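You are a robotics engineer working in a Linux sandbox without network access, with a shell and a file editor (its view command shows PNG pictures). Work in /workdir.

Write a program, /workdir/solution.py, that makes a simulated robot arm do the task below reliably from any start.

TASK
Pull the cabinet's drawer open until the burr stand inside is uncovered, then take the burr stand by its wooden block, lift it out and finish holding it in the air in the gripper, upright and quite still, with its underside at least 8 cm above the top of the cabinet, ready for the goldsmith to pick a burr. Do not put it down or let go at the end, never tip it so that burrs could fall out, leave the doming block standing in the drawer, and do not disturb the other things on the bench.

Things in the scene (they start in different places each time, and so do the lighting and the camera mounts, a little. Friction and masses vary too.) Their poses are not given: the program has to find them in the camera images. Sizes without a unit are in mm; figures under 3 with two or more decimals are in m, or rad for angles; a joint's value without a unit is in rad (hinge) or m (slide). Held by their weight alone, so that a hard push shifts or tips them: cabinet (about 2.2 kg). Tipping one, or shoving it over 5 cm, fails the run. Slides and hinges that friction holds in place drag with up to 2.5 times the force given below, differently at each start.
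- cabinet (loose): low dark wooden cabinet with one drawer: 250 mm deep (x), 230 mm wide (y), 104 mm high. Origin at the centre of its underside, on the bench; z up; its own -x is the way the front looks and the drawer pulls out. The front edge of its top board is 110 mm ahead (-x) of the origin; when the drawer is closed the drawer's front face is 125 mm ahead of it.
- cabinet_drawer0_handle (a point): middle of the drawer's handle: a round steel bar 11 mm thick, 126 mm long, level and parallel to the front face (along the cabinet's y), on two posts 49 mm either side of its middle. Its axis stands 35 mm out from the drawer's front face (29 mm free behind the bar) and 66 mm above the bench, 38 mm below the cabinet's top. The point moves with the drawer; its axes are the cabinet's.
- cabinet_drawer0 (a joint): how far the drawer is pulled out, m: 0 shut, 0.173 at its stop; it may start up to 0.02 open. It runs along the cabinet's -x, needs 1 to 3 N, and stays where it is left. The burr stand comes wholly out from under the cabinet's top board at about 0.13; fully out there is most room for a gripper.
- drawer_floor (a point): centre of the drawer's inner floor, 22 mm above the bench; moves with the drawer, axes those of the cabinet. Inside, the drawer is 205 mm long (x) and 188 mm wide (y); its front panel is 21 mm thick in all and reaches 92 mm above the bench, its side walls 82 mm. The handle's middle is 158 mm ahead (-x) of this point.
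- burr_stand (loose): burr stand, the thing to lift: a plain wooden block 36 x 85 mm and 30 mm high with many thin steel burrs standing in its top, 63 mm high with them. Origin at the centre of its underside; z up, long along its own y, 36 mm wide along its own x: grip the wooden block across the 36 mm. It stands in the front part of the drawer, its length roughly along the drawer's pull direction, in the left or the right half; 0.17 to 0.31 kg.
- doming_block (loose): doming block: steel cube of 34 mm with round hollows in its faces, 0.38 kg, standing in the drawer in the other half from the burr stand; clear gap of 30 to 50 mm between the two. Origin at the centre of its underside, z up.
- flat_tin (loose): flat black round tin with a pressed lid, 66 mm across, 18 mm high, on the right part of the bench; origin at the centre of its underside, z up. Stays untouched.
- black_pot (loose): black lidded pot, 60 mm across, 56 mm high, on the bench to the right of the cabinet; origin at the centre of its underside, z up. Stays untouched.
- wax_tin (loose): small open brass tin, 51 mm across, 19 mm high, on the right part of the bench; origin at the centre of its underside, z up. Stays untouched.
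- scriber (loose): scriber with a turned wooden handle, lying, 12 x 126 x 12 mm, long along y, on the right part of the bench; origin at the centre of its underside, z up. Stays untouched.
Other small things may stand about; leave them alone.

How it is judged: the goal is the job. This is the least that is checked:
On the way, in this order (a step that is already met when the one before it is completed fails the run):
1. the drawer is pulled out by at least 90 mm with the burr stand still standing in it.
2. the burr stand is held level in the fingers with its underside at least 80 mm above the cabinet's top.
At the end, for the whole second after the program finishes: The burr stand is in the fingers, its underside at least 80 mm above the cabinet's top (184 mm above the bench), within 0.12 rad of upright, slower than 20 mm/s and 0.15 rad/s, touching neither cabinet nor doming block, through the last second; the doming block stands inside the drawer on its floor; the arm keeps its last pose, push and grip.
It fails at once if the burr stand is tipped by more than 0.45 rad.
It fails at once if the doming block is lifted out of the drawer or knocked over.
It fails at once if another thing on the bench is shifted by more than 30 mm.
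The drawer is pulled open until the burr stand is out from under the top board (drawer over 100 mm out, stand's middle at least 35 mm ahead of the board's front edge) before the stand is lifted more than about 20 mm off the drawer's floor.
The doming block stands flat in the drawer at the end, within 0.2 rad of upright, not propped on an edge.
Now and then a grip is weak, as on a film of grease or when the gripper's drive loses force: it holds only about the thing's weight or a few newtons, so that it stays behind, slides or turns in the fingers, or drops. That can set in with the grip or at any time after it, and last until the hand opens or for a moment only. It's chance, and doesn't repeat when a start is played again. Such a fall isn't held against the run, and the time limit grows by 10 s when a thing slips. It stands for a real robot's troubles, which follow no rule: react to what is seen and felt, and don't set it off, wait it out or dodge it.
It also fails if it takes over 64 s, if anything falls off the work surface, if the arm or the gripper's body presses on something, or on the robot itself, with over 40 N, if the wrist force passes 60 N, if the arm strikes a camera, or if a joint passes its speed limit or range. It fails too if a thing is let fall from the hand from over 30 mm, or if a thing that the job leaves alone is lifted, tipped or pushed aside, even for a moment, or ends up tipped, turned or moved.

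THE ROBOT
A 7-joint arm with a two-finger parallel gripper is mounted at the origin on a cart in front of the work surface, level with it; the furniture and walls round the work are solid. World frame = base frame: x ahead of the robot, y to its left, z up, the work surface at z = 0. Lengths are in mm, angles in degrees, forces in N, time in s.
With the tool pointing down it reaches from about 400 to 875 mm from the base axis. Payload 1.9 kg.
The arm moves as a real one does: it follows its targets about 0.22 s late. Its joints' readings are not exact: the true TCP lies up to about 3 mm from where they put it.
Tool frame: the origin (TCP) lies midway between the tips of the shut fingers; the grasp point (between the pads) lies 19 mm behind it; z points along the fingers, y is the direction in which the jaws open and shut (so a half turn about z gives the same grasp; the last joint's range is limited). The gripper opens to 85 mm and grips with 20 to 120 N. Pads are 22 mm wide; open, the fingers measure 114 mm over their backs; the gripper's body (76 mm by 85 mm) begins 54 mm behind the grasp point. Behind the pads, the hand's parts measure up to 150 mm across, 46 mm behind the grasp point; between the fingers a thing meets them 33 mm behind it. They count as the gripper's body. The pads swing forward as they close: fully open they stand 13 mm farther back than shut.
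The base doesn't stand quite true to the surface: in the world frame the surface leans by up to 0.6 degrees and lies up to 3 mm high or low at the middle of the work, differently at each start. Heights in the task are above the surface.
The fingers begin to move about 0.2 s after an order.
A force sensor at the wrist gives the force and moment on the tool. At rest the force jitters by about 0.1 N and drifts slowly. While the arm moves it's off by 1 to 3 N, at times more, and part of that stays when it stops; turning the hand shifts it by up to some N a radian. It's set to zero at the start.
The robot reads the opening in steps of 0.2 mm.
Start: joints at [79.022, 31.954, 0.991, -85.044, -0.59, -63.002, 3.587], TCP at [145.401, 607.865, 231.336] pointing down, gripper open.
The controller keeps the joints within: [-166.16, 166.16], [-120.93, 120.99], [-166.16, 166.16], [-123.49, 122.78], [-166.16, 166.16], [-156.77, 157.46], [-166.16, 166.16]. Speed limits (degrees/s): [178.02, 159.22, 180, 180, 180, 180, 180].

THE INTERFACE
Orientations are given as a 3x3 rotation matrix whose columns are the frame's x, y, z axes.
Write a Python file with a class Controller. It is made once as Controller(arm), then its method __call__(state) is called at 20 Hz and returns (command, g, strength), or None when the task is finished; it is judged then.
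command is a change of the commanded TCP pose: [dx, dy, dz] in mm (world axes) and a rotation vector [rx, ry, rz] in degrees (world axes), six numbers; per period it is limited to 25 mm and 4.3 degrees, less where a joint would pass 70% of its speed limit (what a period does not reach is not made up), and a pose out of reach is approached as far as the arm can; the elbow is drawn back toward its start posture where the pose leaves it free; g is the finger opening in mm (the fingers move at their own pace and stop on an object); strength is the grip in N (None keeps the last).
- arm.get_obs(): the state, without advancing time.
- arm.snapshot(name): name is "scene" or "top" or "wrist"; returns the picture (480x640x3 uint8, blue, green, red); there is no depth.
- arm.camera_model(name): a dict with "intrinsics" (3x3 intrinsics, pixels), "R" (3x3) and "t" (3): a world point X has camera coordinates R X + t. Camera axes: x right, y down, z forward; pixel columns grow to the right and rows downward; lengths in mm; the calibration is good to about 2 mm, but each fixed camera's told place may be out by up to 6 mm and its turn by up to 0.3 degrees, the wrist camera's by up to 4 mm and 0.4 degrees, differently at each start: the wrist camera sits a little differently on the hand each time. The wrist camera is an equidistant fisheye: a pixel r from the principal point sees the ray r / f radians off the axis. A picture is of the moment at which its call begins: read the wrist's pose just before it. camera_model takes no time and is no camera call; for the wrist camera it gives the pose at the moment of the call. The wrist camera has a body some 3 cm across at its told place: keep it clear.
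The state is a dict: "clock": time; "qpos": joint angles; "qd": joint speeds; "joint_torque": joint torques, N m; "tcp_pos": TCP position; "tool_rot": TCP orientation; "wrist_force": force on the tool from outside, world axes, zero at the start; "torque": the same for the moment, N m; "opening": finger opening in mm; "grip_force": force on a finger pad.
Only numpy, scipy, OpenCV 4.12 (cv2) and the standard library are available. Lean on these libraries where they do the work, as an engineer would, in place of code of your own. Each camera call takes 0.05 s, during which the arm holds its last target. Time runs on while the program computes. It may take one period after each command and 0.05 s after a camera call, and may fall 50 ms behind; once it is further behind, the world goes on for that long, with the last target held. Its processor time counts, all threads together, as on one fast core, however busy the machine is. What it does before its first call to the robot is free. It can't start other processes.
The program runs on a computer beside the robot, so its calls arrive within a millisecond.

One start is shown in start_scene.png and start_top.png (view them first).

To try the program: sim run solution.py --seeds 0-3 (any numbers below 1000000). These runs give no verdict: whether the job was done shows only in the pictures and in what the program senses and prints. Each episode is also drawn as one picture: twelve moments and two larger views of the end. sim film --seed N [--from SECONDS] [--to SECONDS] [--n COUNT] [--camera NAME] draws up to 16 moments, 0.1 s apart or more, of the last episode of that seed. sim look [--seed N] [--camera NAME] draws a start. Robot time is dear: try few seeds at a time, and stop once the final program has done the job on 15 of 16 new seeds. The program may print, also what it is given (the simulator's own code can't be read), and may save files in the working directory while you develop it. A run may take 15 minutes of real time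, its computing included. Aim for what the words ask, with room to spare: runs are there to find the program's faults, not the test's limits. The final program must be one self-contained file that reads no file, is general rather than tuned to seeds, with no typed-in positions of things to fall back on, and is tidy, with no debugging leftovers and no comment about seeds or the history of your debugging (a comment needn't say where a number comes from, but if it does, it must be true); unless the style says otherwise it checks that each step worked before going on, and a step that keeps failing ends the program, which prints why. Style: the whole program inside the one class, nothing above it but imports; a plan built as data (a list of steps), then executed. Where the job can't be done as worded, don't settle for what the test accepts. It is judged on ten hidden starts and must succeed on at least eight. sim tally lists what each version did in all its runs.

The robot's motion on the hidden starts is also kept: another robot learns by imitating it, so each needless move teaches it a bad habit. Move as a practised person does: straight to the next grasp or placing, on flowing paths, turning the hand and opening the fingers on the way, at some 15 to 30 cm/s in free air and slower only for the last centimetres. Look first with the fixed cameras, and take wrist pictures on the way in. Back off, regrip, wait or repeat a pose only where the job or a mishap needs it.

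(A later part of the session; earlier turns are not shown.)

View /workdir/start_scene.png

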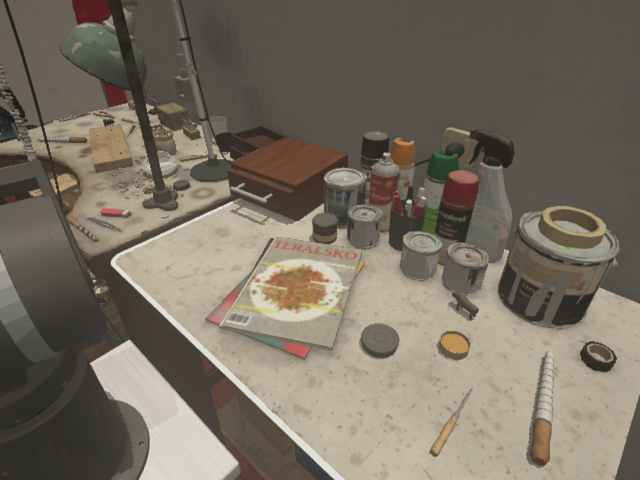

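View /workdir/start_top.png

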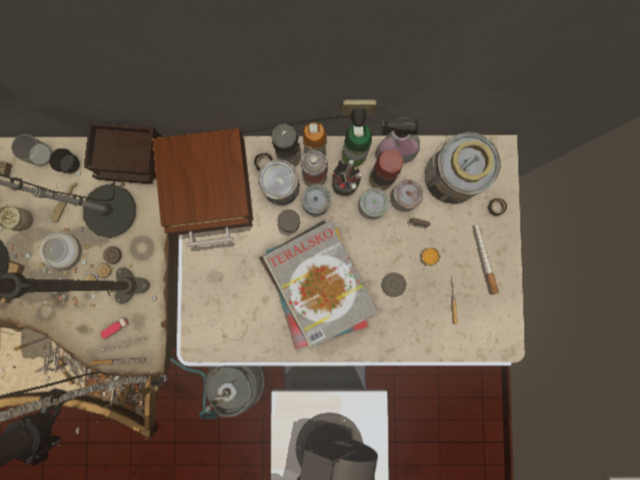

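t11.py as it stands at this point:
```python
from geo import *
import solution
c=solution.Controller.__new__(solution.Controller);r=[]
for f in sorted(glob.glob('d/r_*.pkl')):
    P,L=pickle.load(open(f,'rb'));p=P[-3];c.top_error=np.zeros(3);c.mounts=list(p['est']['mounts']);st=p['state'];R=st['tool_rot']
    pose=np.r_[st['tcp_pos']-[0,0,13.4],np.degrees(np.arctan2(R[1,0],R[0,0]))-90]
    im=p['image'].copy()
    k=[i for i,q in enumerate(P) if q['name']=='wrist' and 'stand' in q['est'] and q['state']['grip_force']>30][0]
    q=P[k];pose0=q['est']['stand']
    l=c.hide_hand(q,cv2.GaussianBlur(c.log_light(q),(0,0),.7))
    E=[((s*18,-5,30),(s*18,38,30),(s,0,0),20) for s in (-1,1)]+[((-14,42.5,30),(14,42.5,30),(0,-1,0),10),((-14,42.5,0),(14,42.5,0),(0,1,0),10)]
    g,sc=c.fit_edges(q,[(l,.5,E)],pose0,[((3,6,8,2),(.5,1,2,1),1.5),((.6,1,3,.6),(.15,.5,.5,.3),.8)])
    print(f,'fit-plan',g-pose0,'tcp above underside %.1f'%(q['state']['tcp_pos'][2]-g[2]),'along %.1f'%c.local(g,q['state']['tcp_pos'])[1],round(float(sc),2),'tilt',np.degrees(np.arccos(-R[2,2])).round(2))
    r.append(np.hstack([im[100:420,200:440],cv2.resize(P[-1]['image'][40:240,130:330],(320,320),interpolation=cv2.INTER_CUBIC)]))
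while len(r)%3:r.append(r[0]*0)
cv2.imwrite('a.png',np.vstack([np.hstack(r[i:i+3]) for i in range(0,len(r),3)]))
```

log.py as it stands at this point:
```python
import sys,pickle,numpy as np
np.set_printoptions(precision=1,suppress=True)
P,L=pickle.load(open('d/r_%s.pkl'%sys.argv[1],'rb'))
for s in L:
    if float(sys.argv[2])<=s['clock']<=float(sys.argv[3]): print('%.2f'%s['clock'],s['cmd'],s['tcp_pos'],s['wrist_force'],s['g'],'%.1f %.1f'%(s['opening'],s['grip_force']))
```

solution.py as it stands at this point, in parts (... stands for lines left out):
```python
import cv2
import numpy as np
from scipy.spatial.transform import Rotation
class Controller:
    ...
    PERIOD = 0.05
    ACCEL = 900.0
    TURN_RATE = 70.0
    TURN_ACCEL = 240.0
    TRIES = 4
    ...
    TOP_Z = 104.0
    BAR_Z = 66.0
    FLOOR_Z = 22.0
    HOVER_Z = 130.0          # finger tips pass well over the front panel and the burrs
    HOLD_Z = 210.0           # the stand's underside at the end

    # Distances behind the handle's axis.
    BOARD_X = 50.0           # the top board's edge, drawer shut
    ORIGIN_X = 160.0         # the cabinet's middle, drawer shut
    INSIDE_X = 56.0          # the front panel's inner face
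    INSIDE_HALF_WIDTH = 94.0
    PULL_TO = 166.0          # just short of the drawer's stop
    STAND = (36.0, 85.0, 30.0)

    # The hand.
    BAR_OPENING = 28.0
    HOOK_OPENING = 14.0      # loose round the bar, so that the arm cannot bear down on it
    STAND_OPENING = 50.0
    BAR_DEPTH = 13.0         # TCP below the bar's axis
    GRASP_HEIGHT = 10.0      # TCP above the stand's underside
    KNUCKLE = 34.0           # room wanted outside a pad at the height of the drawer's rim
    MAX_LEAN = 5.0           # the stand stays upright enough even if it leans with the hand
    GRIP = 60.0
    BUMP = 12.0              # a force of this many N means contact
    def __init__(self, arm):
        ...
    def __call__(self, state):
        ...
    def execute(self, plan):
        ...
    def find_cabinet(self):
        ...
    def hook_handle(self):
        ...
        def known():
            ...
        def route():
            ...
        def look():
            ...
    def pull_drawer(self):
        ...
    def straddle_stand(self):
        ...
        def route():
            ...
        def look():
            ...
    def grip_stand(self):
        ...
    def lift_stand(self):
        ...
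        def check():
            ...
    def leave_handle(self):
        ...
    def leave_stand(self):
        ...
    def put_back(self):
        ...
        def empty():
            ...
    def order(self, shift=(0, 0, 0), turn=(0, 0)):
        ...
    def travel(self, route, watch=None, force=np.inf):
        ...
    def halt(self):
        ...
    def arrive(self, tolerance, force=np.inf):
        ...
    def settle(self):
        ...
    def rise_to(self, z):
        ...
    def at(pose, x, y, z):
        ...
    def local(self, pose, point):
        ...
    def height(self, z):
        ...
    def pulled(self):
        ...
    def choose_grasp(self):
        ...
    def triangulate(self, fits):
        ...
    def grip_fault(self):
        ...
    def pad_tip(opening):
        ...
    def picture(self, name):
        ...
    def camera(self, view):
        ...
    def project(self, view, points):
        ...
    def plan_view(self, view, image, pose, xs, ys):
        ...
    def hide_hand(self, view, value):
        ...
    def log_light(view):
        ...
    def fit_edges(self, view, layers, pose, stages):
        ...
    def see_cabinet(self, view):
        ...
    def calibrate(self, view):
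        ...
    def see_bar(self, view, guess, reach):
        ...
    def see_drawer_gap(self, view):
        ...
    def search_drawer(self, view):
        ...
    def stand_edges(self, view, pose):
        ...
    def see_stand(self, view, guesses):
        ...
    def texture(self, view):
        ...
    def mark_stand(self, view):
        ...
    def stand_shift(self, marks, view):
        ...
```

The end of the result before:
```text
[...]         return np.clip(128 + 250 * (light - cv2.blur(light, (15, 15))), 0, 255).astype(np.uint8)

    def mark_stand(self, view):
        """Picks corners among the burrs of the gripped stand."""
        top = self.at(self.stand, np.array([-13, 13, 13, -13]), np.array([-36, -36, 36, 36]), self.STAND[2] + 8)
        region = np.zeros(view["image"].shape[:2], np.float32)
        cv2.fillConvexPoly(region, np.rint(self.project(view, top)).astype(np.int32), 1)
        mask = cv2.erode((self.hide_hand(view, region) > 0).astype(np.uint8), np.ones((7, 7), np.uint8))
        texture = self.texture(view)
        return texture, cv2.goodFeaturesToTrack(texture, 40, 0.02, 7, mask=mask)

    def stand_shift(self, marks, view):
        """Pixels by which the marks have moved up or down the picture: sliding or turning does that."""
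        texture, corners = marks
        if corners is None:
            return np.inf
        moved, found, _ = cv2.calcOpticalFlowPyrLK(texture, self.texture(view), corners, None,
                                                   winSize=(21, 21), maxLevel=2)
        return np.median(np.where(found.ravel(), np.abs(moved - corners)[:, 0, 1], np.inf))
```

```bash
cd /workdir; python3 - <<'E'
s=open('solution.py').read()
def rep(a,b):
    global s
    assert a in s,a
    s=s.replace(a,b)
rep('''inner face
    INSIDE_HALF_WIDTH = 94.0
''','''inner face

    INSIDE_HALF_WIDTH = 94.0
''')
rep("    STAND = (36.0, 85.0, 30.0)\n","    STAND = (36.0, 85.0, 30.0)       # the wooden block\n")
open('solution.py','w').write(s)
E
rm -f d/r_* d/e_*; cat solution.py wrap.txt > dev.py; sim run dev.py --seeds 100-107 | grep -v -e printed -e drawn; python3 t11.py
```

View /workdir/a.png

```text
seed 100: ran (15.85 s)
  peaks (forces smoothed over 0.04 s; joint_speed as a share of its limit): {'wrist_N': 14.44, 'joint_speed': 0.26}
    8.4 s, lift stand: the grip is weak, 8 N
    Done: the burr stand is held upright above the cabinet.
    tag 424.3 mount [-3.2 -0.4 -1.5] bar [389.7 329.2  69.6   0.3] pulled 166 stand [144.8 -39. ] 3 lean 0.0
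    end open 34.3 F [-0.1  0.2 -2.6] z 224 shift [0.  0.  0.  0.9 0.2 0.4 0.3 0.2 0.1] stand scores [0.59, 0.59, 0.39, 0.59, 0.58, 0.62, 0.62, 0.65, 0.66, 0.67, 0.65, 0.65, 0.66, 0.63, 0.62] min bar 0.41
seed 101: ran (11.75 s)
  peaks (forces smoothed over 0.04 s; joint_speed as a share of its limit): {'wrist_N': 16.23, 'joint_speed': 0.21}
    Done: the burr stand is held upright above the cabinet.
    tag 414.8 mount [-2.1  0.3 -3. ] bar [392.2 367.1  63.7  -4.4] pulled 166 stand [142.5  40.7] -7 lean 0.0
    end open 34.6 F [ 0.  -0.1 -2.2] z 218 shift [0.  0.1 0.1 0.2 0.1 0.1 0.2 0.2] stand scores [0.73, 0.68, 0.77, 0.75, 0.67, 0.68, 0.68, 0.66] min bar 0.5
seed 102: ran (11.65 s)
  peaks (forces smoothed over 0.04 s; joint_speed as a share of its limit): {'wrist_N': 13.5, 'joint_speed': 0.2}
    Done: the burr stand is held upright above the cabinet.
    tag 453.7 mount [ 1.4 -0.6  2. ] bar [377.1 379.9  66.6  -6.8] pulled 166 stand [131.2  42.3] -7 lean 0.0
    end open 34.8 F [-0.1  0.7 -2.5] z 221 shift [0.  0.1 1.1 2.  0.5 0.5 1.  1.3] stand scores [0.56, 0.65, 0.65, 0.7, 0.64, 0.73, 0.7] min bar 0.52
seed 103: ran (11.65 s)
  peaks (forces smoothed over 0.04 s; joint_speed as a share of its limit): {'wrist_N': 11.52, 'joint_speed': 0.33}
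    Done: the burr stand is held upright above the cabinet.
    tag 427.6 mount [-1.9  1.7 -1.5] bar [355.4 301.7  63.8   6.5] pulled 166 stand [130.7 -41.2] 3 lean 0.0
    end open 34.6 F [-0.   0.2 -2.2] z 218 shift [0.  0.  0.1 0.2 0.1 0.2 0.1 0.2] stand scores [0.78, 0.8, 0.8, 0.67, 0.66, 0.6, 0.6] min bar 0.42
seed 104: ran (11.75 s)
  peaks (forces smoothed over 0.04 s; joint_speed as a share of its limit): {'wrist_N': 12.89, 'joint_speed': 0.32}
    Done: the burr stand is held upright above the cabinet.
    tag 429.6 mount [-2.6 -1.1 -2. ] bar [398.1 290.2  67.9   5.5] pulled 166 stand [145.3 -42. ] -0 lean 0.0
    end open 34.6 F [ 0.   0.2 -2.9] z 222 shift [0.  0.  0.1 0.1 0.1 0.1 0.1 0.1] stand scores [0.65, 0.63, 0.63, 0.44, 0.43, 0.39, 0.42] min bar 0.44
seed 105: ran (11.65 s)
  peaks (forces smoothed over 0.04 s; joint_speed as a share of its limit): {'wrist_N': 11.33, 'joint_speed': 0.26}
    Done: the burr stand is held upright above the cabinet.
    tag 441.2 mount [ 0.6  3.4 -2.7] bar [375.4 349.6  70.1  -0.2] pulled 166 stand [127.2  42.8] 2 lean 0.0
    end open 34.6 F [ 0.1  0.1 -2.2] z 224 shift [0.  0.  0.4 0.7 0.2 0.5 0.4 0.4] stand scores [0.65, 0.71, 0.66, 0.71, 0.7, 0.76, 0.77] min bar 0.5
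seed 106: ran (11.7 s)
  peaks (forces smoothed over 0.04 s; joint_speed as a share of its limit): {'wrist_N': 13.31, 'joint_speed': 0.24}
    Done: the burr stand is held upright above the cabinet.
    tag 405.8 mount [-0.2  0.5 -2.5] bar [359.9 348.3  65.9  -2.4] pulled 166 stand [133.4 -39.2] -5 lean 0.0
    end open 34.8 F [ 0.3 -0.1 -1.9] z 220 shift [0.  0.  0.1 0.2 0.1 0.6 0.1 0.4] stand scores [0.69, 0.74, 0.17, 0.54, 0.53, 0.5, 0.5, 0.52, 0.52] min bar 0.42
seed 107: ran (11.85 s)
  peaks (forces smoothed over 0.04 s; joint_speed as a share of its limit): {'wrist_N': 9.58, 'joint_speed': 0.32}
    Done: the burr stand is held upright above the cabinet.
    tag 428.9 mount [-0.5  1.   0. ] bar [395.4 307.2  63.3   6.2] pulled 166 stand [125.9 -42.3] 5 lean 0.0
    end open 34.8 F [ 0.6  0.5 -1.7] z 218 shift [0.  0.  0.1 0.1 0.2 0.2 0.1 0.2] stand scores [0.81, 0.93, 0.12, 0.64, 0.42, 0.6, 0.58] min bar 0.54
8 run
d/r_405.8.pkl fit-plan [ 0.6  0.2 -0.5  0.2] tcp above underside 12.2 along 0.1 0.41 tilt 0.04
d/r_414.8.pkl fit-plan [ 0.1 -1.  -4.1 -0.2] tcp above underside 16.0 along 1.5 0.41 tilt 0.08
d/r_424.3.pkl fit-plan [ 0.5 -1.2 -5.9 -0.2] tcp above underside 17.7 along 1.8 0.45 tilt 0.1
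d/r_427.6.pkl fit-plan [ 0.6  0.1 -3.4  0. ] tcp above underside 15.4 along 0.3 0.42 tilt 0.09
d/r_428.9.pkl fit-plan [0.3 0.6 0.  0.4] tcp above underside 11.8 along 0.3 0.59 tilt 0.09
d/r_429.6.pkl fit-plan [ 0.5  0.1 -2.7 -0.2] tcp above underside 14.5 along 0.3 0.26 tilt 0.09
d/r_441.2.pkl fit-plan [ 0.2 -1.2 -4.4 -0.2] tcp above underside 16.3 along 1.7 0.48 tilt 0.08
d/r_453.7.pkl fit-plan [ 0.4 -0.   1.4  0.9] tcp above underside 10.2 along 0.4 0.46 tilt 0.07
```

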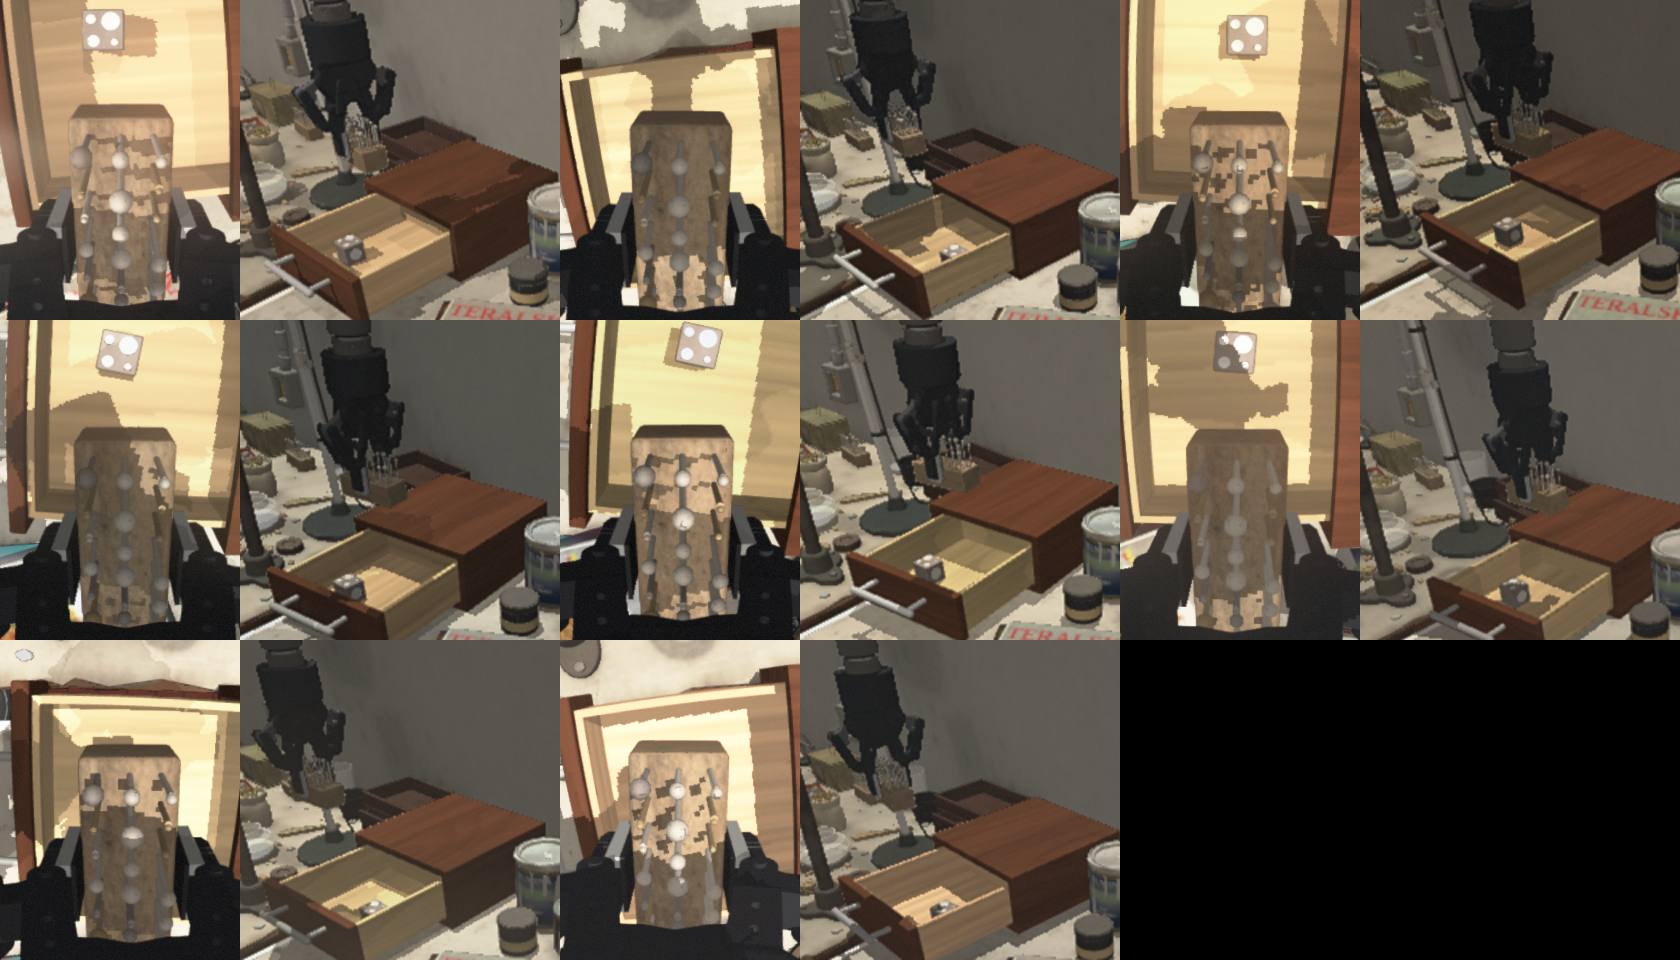

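```bash
cd /workdir; python3 log.py 424.3 7.9 10.6; python3 -c "
import pickle,glob,numpy as np
np.set_printoptions(precision=2,suppress=True)
for f in sorted(glob.glob('d/r_*')):
  P,L=pickle.load(open(f,'rb'));T=np.array([s['clock'] for s in L])
  print(f,'end speed',np.linalg.norm(P[-1]['st']['tcp_pos']-P[-3]['st']['tcp_pos'])/.1,np.abs(P[-1]['st']['qd']).max(),'max dt',np.diff(T).max().round(2),'max F before grip',max(np.linalg.norm(s['wrist_force']) for s in L if s['g']>0 and s['clock']<7.6).round(1))
"
```

```text
7.90 [534.5 290.8  35.8] [534.5 291.1  37.5] [-0.1 -0.2  0.1] 0.0 50.0 0.0
7.95 [534.5 290.8  35.8] [534.6 291.2  37.4] [ 0.1 -0.1  0.3] 0.0 50.0 0.0
8.00 [534.5 290.8  35.8] [534.7 291.3  37.3] [ 0.1  0.  -0.1] 0.0 44.2 0.0
8.05 [534.5 290.8  35.8] [534.7 291.3  37.3] [-1.2  0.6  4.8] 0.0 36.8 2.7
8.10 [534.5 290.8  35.8] [534.9 291.4  37.4] [ 0.8 -0.8 11.5] 0.0 34.3 64.0
8.15 [534.5 290.8  38. ] [534.9 291.4  37.5] [ 0.2 -0.7 13.7] 0.0 34.3 64.1
8.25 [534.5 290.8  42.5] [534.9 291.4  37.4] [ 0.1 -0.5 12.7] 0.0 34.3 64.1
8.30 [534.5 290.8  47.5] [535.  291.5  37.3] [ 1.1 -0.4  4.2] 0.0 34.3 63.7
8.35 [534.5 290.8  52.5] [534.9 291.5  37.3] [ 0.2 -0.4 -0.6] 0.0 35.5 20.5
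8.40 [534.9 291.5  37.3] [534.9 291.5  37.3] [ 0.4  0.1 -0.5] 0.0 35.9 8.1
8.45 [534.5 290.8  37.3] [534.  290.9  37.9] [ 1.2  0.1 -1.3] 0.0 35.9 7.6
8.50 [534.5 290.8  36.4] [533.1 290.4  39.6] [ 0.1 -0.3 -0.2] 0.0 35.9 7.1
8.55 [534.5 290.8  35.6] [533.3 290.6  40.6] [-0.3  0.1  0.1] 0.0 35.9 6.8
8.60 [534.5 290.8  35.6] [533.4 290.6  40.6] [0.3 0.2 0.4] 0.0 35.9 6.9
8.65 [534.5 290.8  35.6] [533.3 290.6  40.7] [0.1 0.2 0.2] 0.0 35.9 6.9
8.70 [534.5 290.8  35.6] [533.6 290.7  40.6] [-0.6 -0.4  0.3] 0.0 35.9 6.9
8.75 [534.5 290.8  35.6] [534.3 291.3  40.6] [-0.2 -0.6  0.3] 0.0 35.9 7.0
8.80 [534.5 290.8  35.6] [534.7 291.6  40.3] [-0.7 -0.2  0.5] 0.0 35.9 7.2
8.85 [534.5 290.8  35.6] [534.9 291.7  39.7] [-0.9 -0.2  0.5] 0.0 35.9 7.5
8.90 [534.5 290.8  35.6] [534.9 291.6  39. ] [-0.9 -0.   0.9] 0.0 35.9 7.7
8.95 [534.5 290.8  35.6] [534.9 291.6  38.4] [-0.5  0.2  1.2] 0.0 35.9 7.9
9.00 [534.5 290.8  35.6] [534.9 291.6  37.8] [0.  0.1 1.1] 50.0 35.9 8.1
9.05 [534.5 290.8  35.6] [534.9 291.5  37.4] [0.1 0.4 1.2] 50.0 35.9 8.2
9.10 [534.5 290.8  35.6] [534.9 291.5  37.2] [0.  0.3 1.2] 50.0 35.9 7.8
9.15 [534.5 290.8  35.6] [534.9 291.5  37. ] [0.  0.3 1.1] 50.0 35.9 7.4
9.20 [534.5 290.8  35.6] [534.9 291.5  37. ] [0.3 0.2 1.2] 50.0 35.9 7.4
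9.25 [534.5 290.8  35.6] [534.9 291.5  36.9] [0.2 0.3 0.6] 50.0 41.7 0.0
9.30 [534.5 290.8  37.9] [534.9 291.5  36.8] [0.2 0.1 0.4] 50.0 48.8 0.0
9.35 [534.5 290.8  42.4] [534.9 291.5  36.8] [0.2 0.2 0.3] 50.0 50.0 0.0
9.40 [534.5 290.8  49.1] [534.9 291.5  36.8] [0.3 0.2 0.4] 50.0 50.0 0.0
9.45 [534.5 290.8  58.1] [534.9 291.5  36.8] [0.1 0.3 0.4] 50.0 50.0 0.0
9.50 [534.5 290.8  67.1] [534.8 291.5  36.8] [ 0.6  0.7 -0.1] 50.0 50.0 0.0
9.55 [534.5 290.8  76.1] [533.6 290.8  37.8] [ 0.7  0.3 -0.9] 50.0 50.0 0.0
9.60 [534.5 290.8  85.1] [531.9 289.8  41.1] [ 0.5  0.4 -1.1] 50.0 50.0 0.0
9.65 [534.5 290.8  94.1] [530.7 288.9  46.9] [-0.1  0.  -0.4] 50.0 50.0 0.0
9.70 [534.5 290.8 103.1] [529.7 288.1  54.4] [-0.  -1.  -0.4] 50.0 50.0 0.0
9.75 [534.5 290.8 112.1] [529.8 288.3  63.4] [-0.5 -0.  -0.8] 50.0 50.0 0.0
9.80 [534.5 290.8 121.1] [531.1 289.1  73.3] [0.2 0.8 0.1] 50.0 50.0 0.0
9.85 [534.5 290.8 129.7] [531.9 289.6  82.9] [ 0.2 -0.3 -0.1] 50.0 50.0 0.0
9.90 [534.5 290.8 137. ] [532.2 289.8  92. ] [-0.3  0.4  0.2] 50.0 50.0 0.0
9.95 [534.5 290.8 143.1] [532.2 289.8 100.9] [-0.4  0.7  0.8] 50.0 50.0 0.0
10.00 [534.5 290.8 148. ] [532.2 289.8 109.5] [ 0.2 -0.3  0.5] 50.0 50.0 0.0
10.05 [534.5 290.8 151.6] [532.3 289.8 117.9] [-0.4  0.3  0.5] 50.0 50.0 0.0
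10.10 [534.5 290.8 153.6] [532.4 289.8 125.8] [-0.4  0.1  0.3] 50.0 50.0 0.0
10.15 [534.5 290.8 153.6] [532.7 289.9 133.1] [-0.2 -0.2 -0.2] 50.0 50.0 0.0
10.20 [534.5 290.8 153.6] [533.2 290.2 139.5] [-0.6  0.6  0.2] 50.0 50.0 0.0
10.25 [534.5 290.8 153.6] [533.8 290.5 144.6] [0.1 0.3 0.5] 50.0 50.0 0.0
10.30 [534.5 290.8 151.4] [534.1 290.7 148.2] [ 0.2  0.6 -0. ] 50.0 50.0 0.0
10.40 [534.5 290.7 146.9] [534.3 290.7 151.8] [-0.4  0.5  0.6] 50.0 50.0 0.0
10.45 [534.5 290.6 140.1] [534.3 290.6 152.4] [-0.   0.2  0.8] 50.0 50.0 0.0
10.50 [534.5 290.6 132.6] [534.3 290.6 152.5] [-0.   0.1  0.1] 50.0 50.0 0.0
10.60 [534.5 290.6 125.1] [534.9 291.2 152.2] [-0.4  0.1  1.3] 50.0 50.0 0.0
d/r_405.8.pkl end speed 12.653695621145792 1.241621356577683 max dt 0.1 max F before grip 5.6
d/r_414.8.pkl end speed 2.644200864705844 0.2560846784272232 max dt 0.1 max F before grip 5.9
d/r_424.3.pkl end speed 2.193537183646781 0.14352901876636467 max dt 0.1 max F before grip 6.2
d/r_427.6.pkl end speed 2.6644849741395187 0.15935032509802538 max dt 0.1 max F before grip 6.8
d/r_428.9.pkl end speed 2.2050850126298043 0.2634450603781677 max dt 0.1 max F before grip 7.3
d/r_429.6.pkl end speed 2.2084193974865465 0.25014675995210894 max dt 0.1 max F before grip 8.0
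d/r_441.2.pkl end speed 2.166987050107489 0.22674500117362004 max dt 0.1 max F before grip 6.6
d/r_453.7.pkl end speed 2.6221911398264024 0.4068741152108882 max dt 0.1 max F before grip 6.0
```

```bash
cd /workdir; python3 -c "
import pickle,glob,numpy as np
np.set_printoptions(precision=2,suppress=True,linewidth=200)
for t in ('405.8','453.7'):
  P,L=pickle.load(open('d/r_%s.pkl'%t,'rb'))
  for s in L[-20:]+[p['st'] for p in P[-3:]]: print('%.2f'%s['clock'],s['tcp_pos'],s['qpos'],s['qd'])
"
```

```text
9.15 [490.43 304.16 129.31] [ 36.93  34.99  -2.87 -97.91   2.64 -47.22 -49.88] [  0.   -12.97   0.08   6.72  -1.38 -18.17   1.25]
9.20 [490.72 304.33 137.21] [ 36.93  34.37  -2.87 -97.59   2.57 -48.08 -49.82] [ -0.04 -11.77   0.08   6.38  -1.4  -17.14   1.1 ]
9.25 [490.64 304.26 144.69] [ 36.93  33.8   -2.87 -97.26   2.5  -48.99 -49.76] [ -0.01 -11.37  -0.03   6.8   -1.36 -19.03   1.17]
9.30 [490.44 304.07 152.38] [ 36.93  33.23  -2.86 -96.89   2.43 -49.98 -49.7 ] [  0.1  -11.58   0.04   7.98  -1.49 -20.49   1.25]
9.40 [490.56 303.98 169.18] [ 36.93  32.03  -2.87 -96.03   2.27 -52.04 -49.56] [  0.05 -11.83  -0.01   8.54  -1.46 -18.32   1.2 ]
9.45 [490.86 304.09 176.93] [ 36.93  31.47  -2.87 -95.63   2.2  -52.91 -49.51] [  0.05 -10.34   0.     7.58  -1.25 -16.83   1.09]
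9.50 [490.85 303.97 183.97] [ 36.93  30.99  -2.87 -95.25   2.14 -53.76 -49.45] [  0.08  -9.25  -0.01   7.74  -1.46 -17.34   1.13]
9.55 [490.9  303.81 190.7 ] [ 36.93  30.54  -2.87 -94.86   2.06 -54.62 -49.39] [  0.04  -8.6    0.07   8.25  -1.58 -16.9    1.11]
9.65 [491.5  303.82 203.12] [ 36.93  29.76  -2.87 -94.07   1.91 -56.14 -49.29] [ -0.08  -6.66   0.09   6.94  -1.06 -12.47   0.95]
9.70 [491.81 303.86 207.99] [ 36.93  29.46  -2.87 -93.76   1.86 -56.71 -49.25] [ -0.03  -5.41  -0.09   5.5   -0.97 -10.28   0.66]
9.75 [491.88 303.78 211.81] [ 36.93  29.22  -2.87 -93.51   1.81 -57.18 -49.22] [ 0.05 -4.23  0.02  4.44 -0.86 -8.75  0.71]
9.80 [491.89 303.65 214.75] [ 36.93  29.04  -2.87 -93.32   1.77 -57.56 -49.19] [-0.06 -3.06 -0.02  3.33 -0.8  -6.45  0.48]
9.85 [491.93 303.53 216.83] [ 36.93  28.92  -2.87 -93.18   1.74 -57.84 -49.16] [-0.07 -2.04  0.09  2.26 -0.75 -4.53  0.44]
9.90 [491.92 303.41 218.2 ] [ 36.93  28.84  -2.87 -93.09   1.71 -58.02 -49.14] [-0.05 -1.21 -0.03  1.44 -0.46 -3.14  0.43]
9.95 [491.9  303.28 219.02] [ 36.93  28.79  -2.87 -93.03   1.69 -58.15 -49.12] [ 0.02 -0.61  0.07  0.86 -0.39 -2.11  0.24]
10.00 [491.86 303.14 219.52] [ 36.93  28.76  -2.87 -93.     1.67 -58.24 -49.1 ] [ 0.03 -0.49  0.06  0.52 -0.4  -1.29  0.34]
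10.05 [491.84 303.04 219.84] [ 36.93  28.74  -2.87 -92.98   1.65 -58.29 -49.09] [-0.02 -0.29 -0.14  0.17 -0.27 -0.82  0.31]
10.10 [491.85 302.93 220.08] [ 36.93  28.73  -2.87 -92.97   1.63 -58.33 -49.07] [ 0.05 -0.2   0.03  0.03 -0.4  -0.52  0.24]
10.15 [491.87 302.85 220.28] [ 36.93  28.71  -2.87 -92.96   1.61 -58.35 -49.06] [-0.15 -0.47 -0.04  0.05 -0.36 -0.32  0.19]
10.20 [491.9  302.79 220.47] [ 36.93  28.7   -2.87 -92.96   1.59 -58.36 -49.05] [ 0.04 -0.33 -0.11 -0.04 -0.28 -0.24  0.36]
10.25 [491.89 302.79 220.63] [ 36.93  28.68  -2.85 -92.96   1.58 -58.37 -49.03] [-0.04 -0.26  0.88  0.05 -0.43 -0.39  0.19]
10.30 [491.68 303.33 220.72] [ 36.93  28.67  -2.79 -92.95   1.56 -58.37 -49.02] [-0.   -0.21  1.47  0.   -0.12 -0.02  0.26]
10.35 [491.41 303.95 220.75] [ 36.93  28.66  -2.72 -92.95   1.56 -58.37 -49.01] [-0.04 -0.18  1.24  0.09 -0.21 -0.07  0.04]
9.10 [512.16 406.34 130.81] [ 41.43  40.88  -0.1  -85.31   0.15 -53.78 -35.02] [ -0.56 -11.25   0.86   6.77  -0.8  -16.56   0.54]
9.15 [512.43 406.57 138.73] [ 41.4   40.35  -0.06 -84.98   0.12 -54.58 -34.99] [ -0.45 -10.21   0.79   6.55  -0.53 -15.98   0.52]
9.20 [512.43 406.57 146.24] [ 41.38  39.85  -0.02 -84.64   0.08 -55.41 -34.96] [ -0.65  -9.69   0.99   7.09  -0.76 -17.43   0.7 ]
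9.25 [512.3  406.45 153.9 ] [ 41.34  39.37   0.03 -84.27   0.04 -56.32 -34.93] [ -0.63 -10.     1.12   7.99  -0.84 -18.79   0.6 ]
9.35 [512.32 406.49 170.59] [ 41.27  38.33   0.16 -83.41  -0.05 -58.23 -34.86] [ -0.64 -10.29   1.26   8.42  -1.02 -17.01   0.64]
9.40 [512.58 406.7  178.35] [ 41.24  37.85   0.22 -83.01  -0.09 -59.03 -34.83] [ -0.6   -8.97   1.23   7.63  -0.71 -15.58   0.58]
9.45 [512.6  406.71 185.38] [ 41.2   37.43   0.27 -82.63  -0.13 -59.82 -34.8 ] [ -0.69  -7.95   1.13   7.65  -0.73 -15.85   0.56]
9.50 [512.54 406.66 192.  ] [ 41.17  37.05   0.33 -82.24  -0.17 -60.61 -34.76] [ -0.7   -7.42   1.25   7.78  -0.78 -15.56   0.69]
9.60 [512.65 406.78 204.12] [ 41.09  36.38   0.46 -81.49  -0.25 -62.01 -34.7 ] [ -0.74  -5.88   1.24   6.43  -0.72 -11.75   0.66]
9.65 [512.78 406.89 208.9 ] [ 41.06  36.11   0.52 -81.2   -0.28 -62.54 -34.68] [-0.58 -4.74  0.95  5.15 -0.69 -9.66  0.49]
9.70 [512.75 406.85 212.68] [ 41.03  35.9    0.56 -80.97  -0.31 -62.98 -34.66] [-0.59 -3.55  1.01  4.3  -0.6  -8.    0.43]
9.75 [512.69 406.79 215.58] [ 41.    35.74   0.61 -80.78  -0.33 -63.34 -34.63] [-0.41 -2.7   0.84  3.14 -0.53 -5.85  0.42]
9.80 [512.67 406.76 217.64] [ 40.98  35.63   0.65 -80.65  -0.36 -63.59 -34.61] [-0.43 -1.86  0.78  2.1  -0.4  -4.26  0.46]
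9.85 [512.61 406.72 218.96] [ 40.95  35.56   0.68 -80.56  -0.38 -63.77 -34.6 ] [-0.47 -1.06  0.75  1.37 -0.4  -2.84  0.27]
9.90 [512.54 406.67 219.74] [ 40.93  35.52   0.72 -80.51  -0.4  -63.88 -34.58] [-0.43 -0.6   0.65  0.88 -0.36 -1.94  0.33]
9.95 [512.47 406.62 220.19] [ 40.91  35.5    0.75 -80.48  -0.42 -63.96 -34.56] [-0.28 -0.31  0.61  0.46 -0.33 -1.18  0.3 ]
10.00 [512.43 406.57 220.46] [ 40.9   35.48   0.78 -80.46  -0.44 -64.01 -34.55] [-0.34 -0.26  0.62  0.11 -0.36 -0.65  0.34]
10.05 [512.41 406.56 220.65] [ 40.88  35.47   0.81 -80.45  -0.46 -64.04 -34.53] [-0.28 -0.22  0.71  0.24 -0.22 -0.55  0.24]
10.10 [512.41 406.56 220.82] [ 40.86  35.45   0.84 -80.45  -0.48 -64.06 -34.52] [-0.35 -0.35  0.7  -0.   -0.34 -0.34  0.24]
10.15 [512.42 406.56 220.98] [ 40.85  35.44   0.87 -80.45  -0.5  -64.08 -34.51] [-0.37 -0.24  0.51  0.05 -0.42 -0.09  0.2 ]
10.20 [512.44 406.57 221.12] [ 40.83  35.42   0.89 -80.45  -0.51 -64.08 -34.49] [-0.39 -0.23  0.54  0.05 -0.33 -0.07  0.39]
10.25 [512.47 406.6  221.26] [ 40.82  35.41   0.92 -80.45  -0.53 -64.09 -34.48] [-0.33 -0.31  0.44 -0.14 -0.29  0.04  0.18]
10.30 [512.49 406.63 221.37] [ 40.8   35.4    0.94 -80.45  -0.54 -64.09 -34.47] [-0.2  -0.31  0.41 -0.04 -0.19  0.13  0.13]
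```

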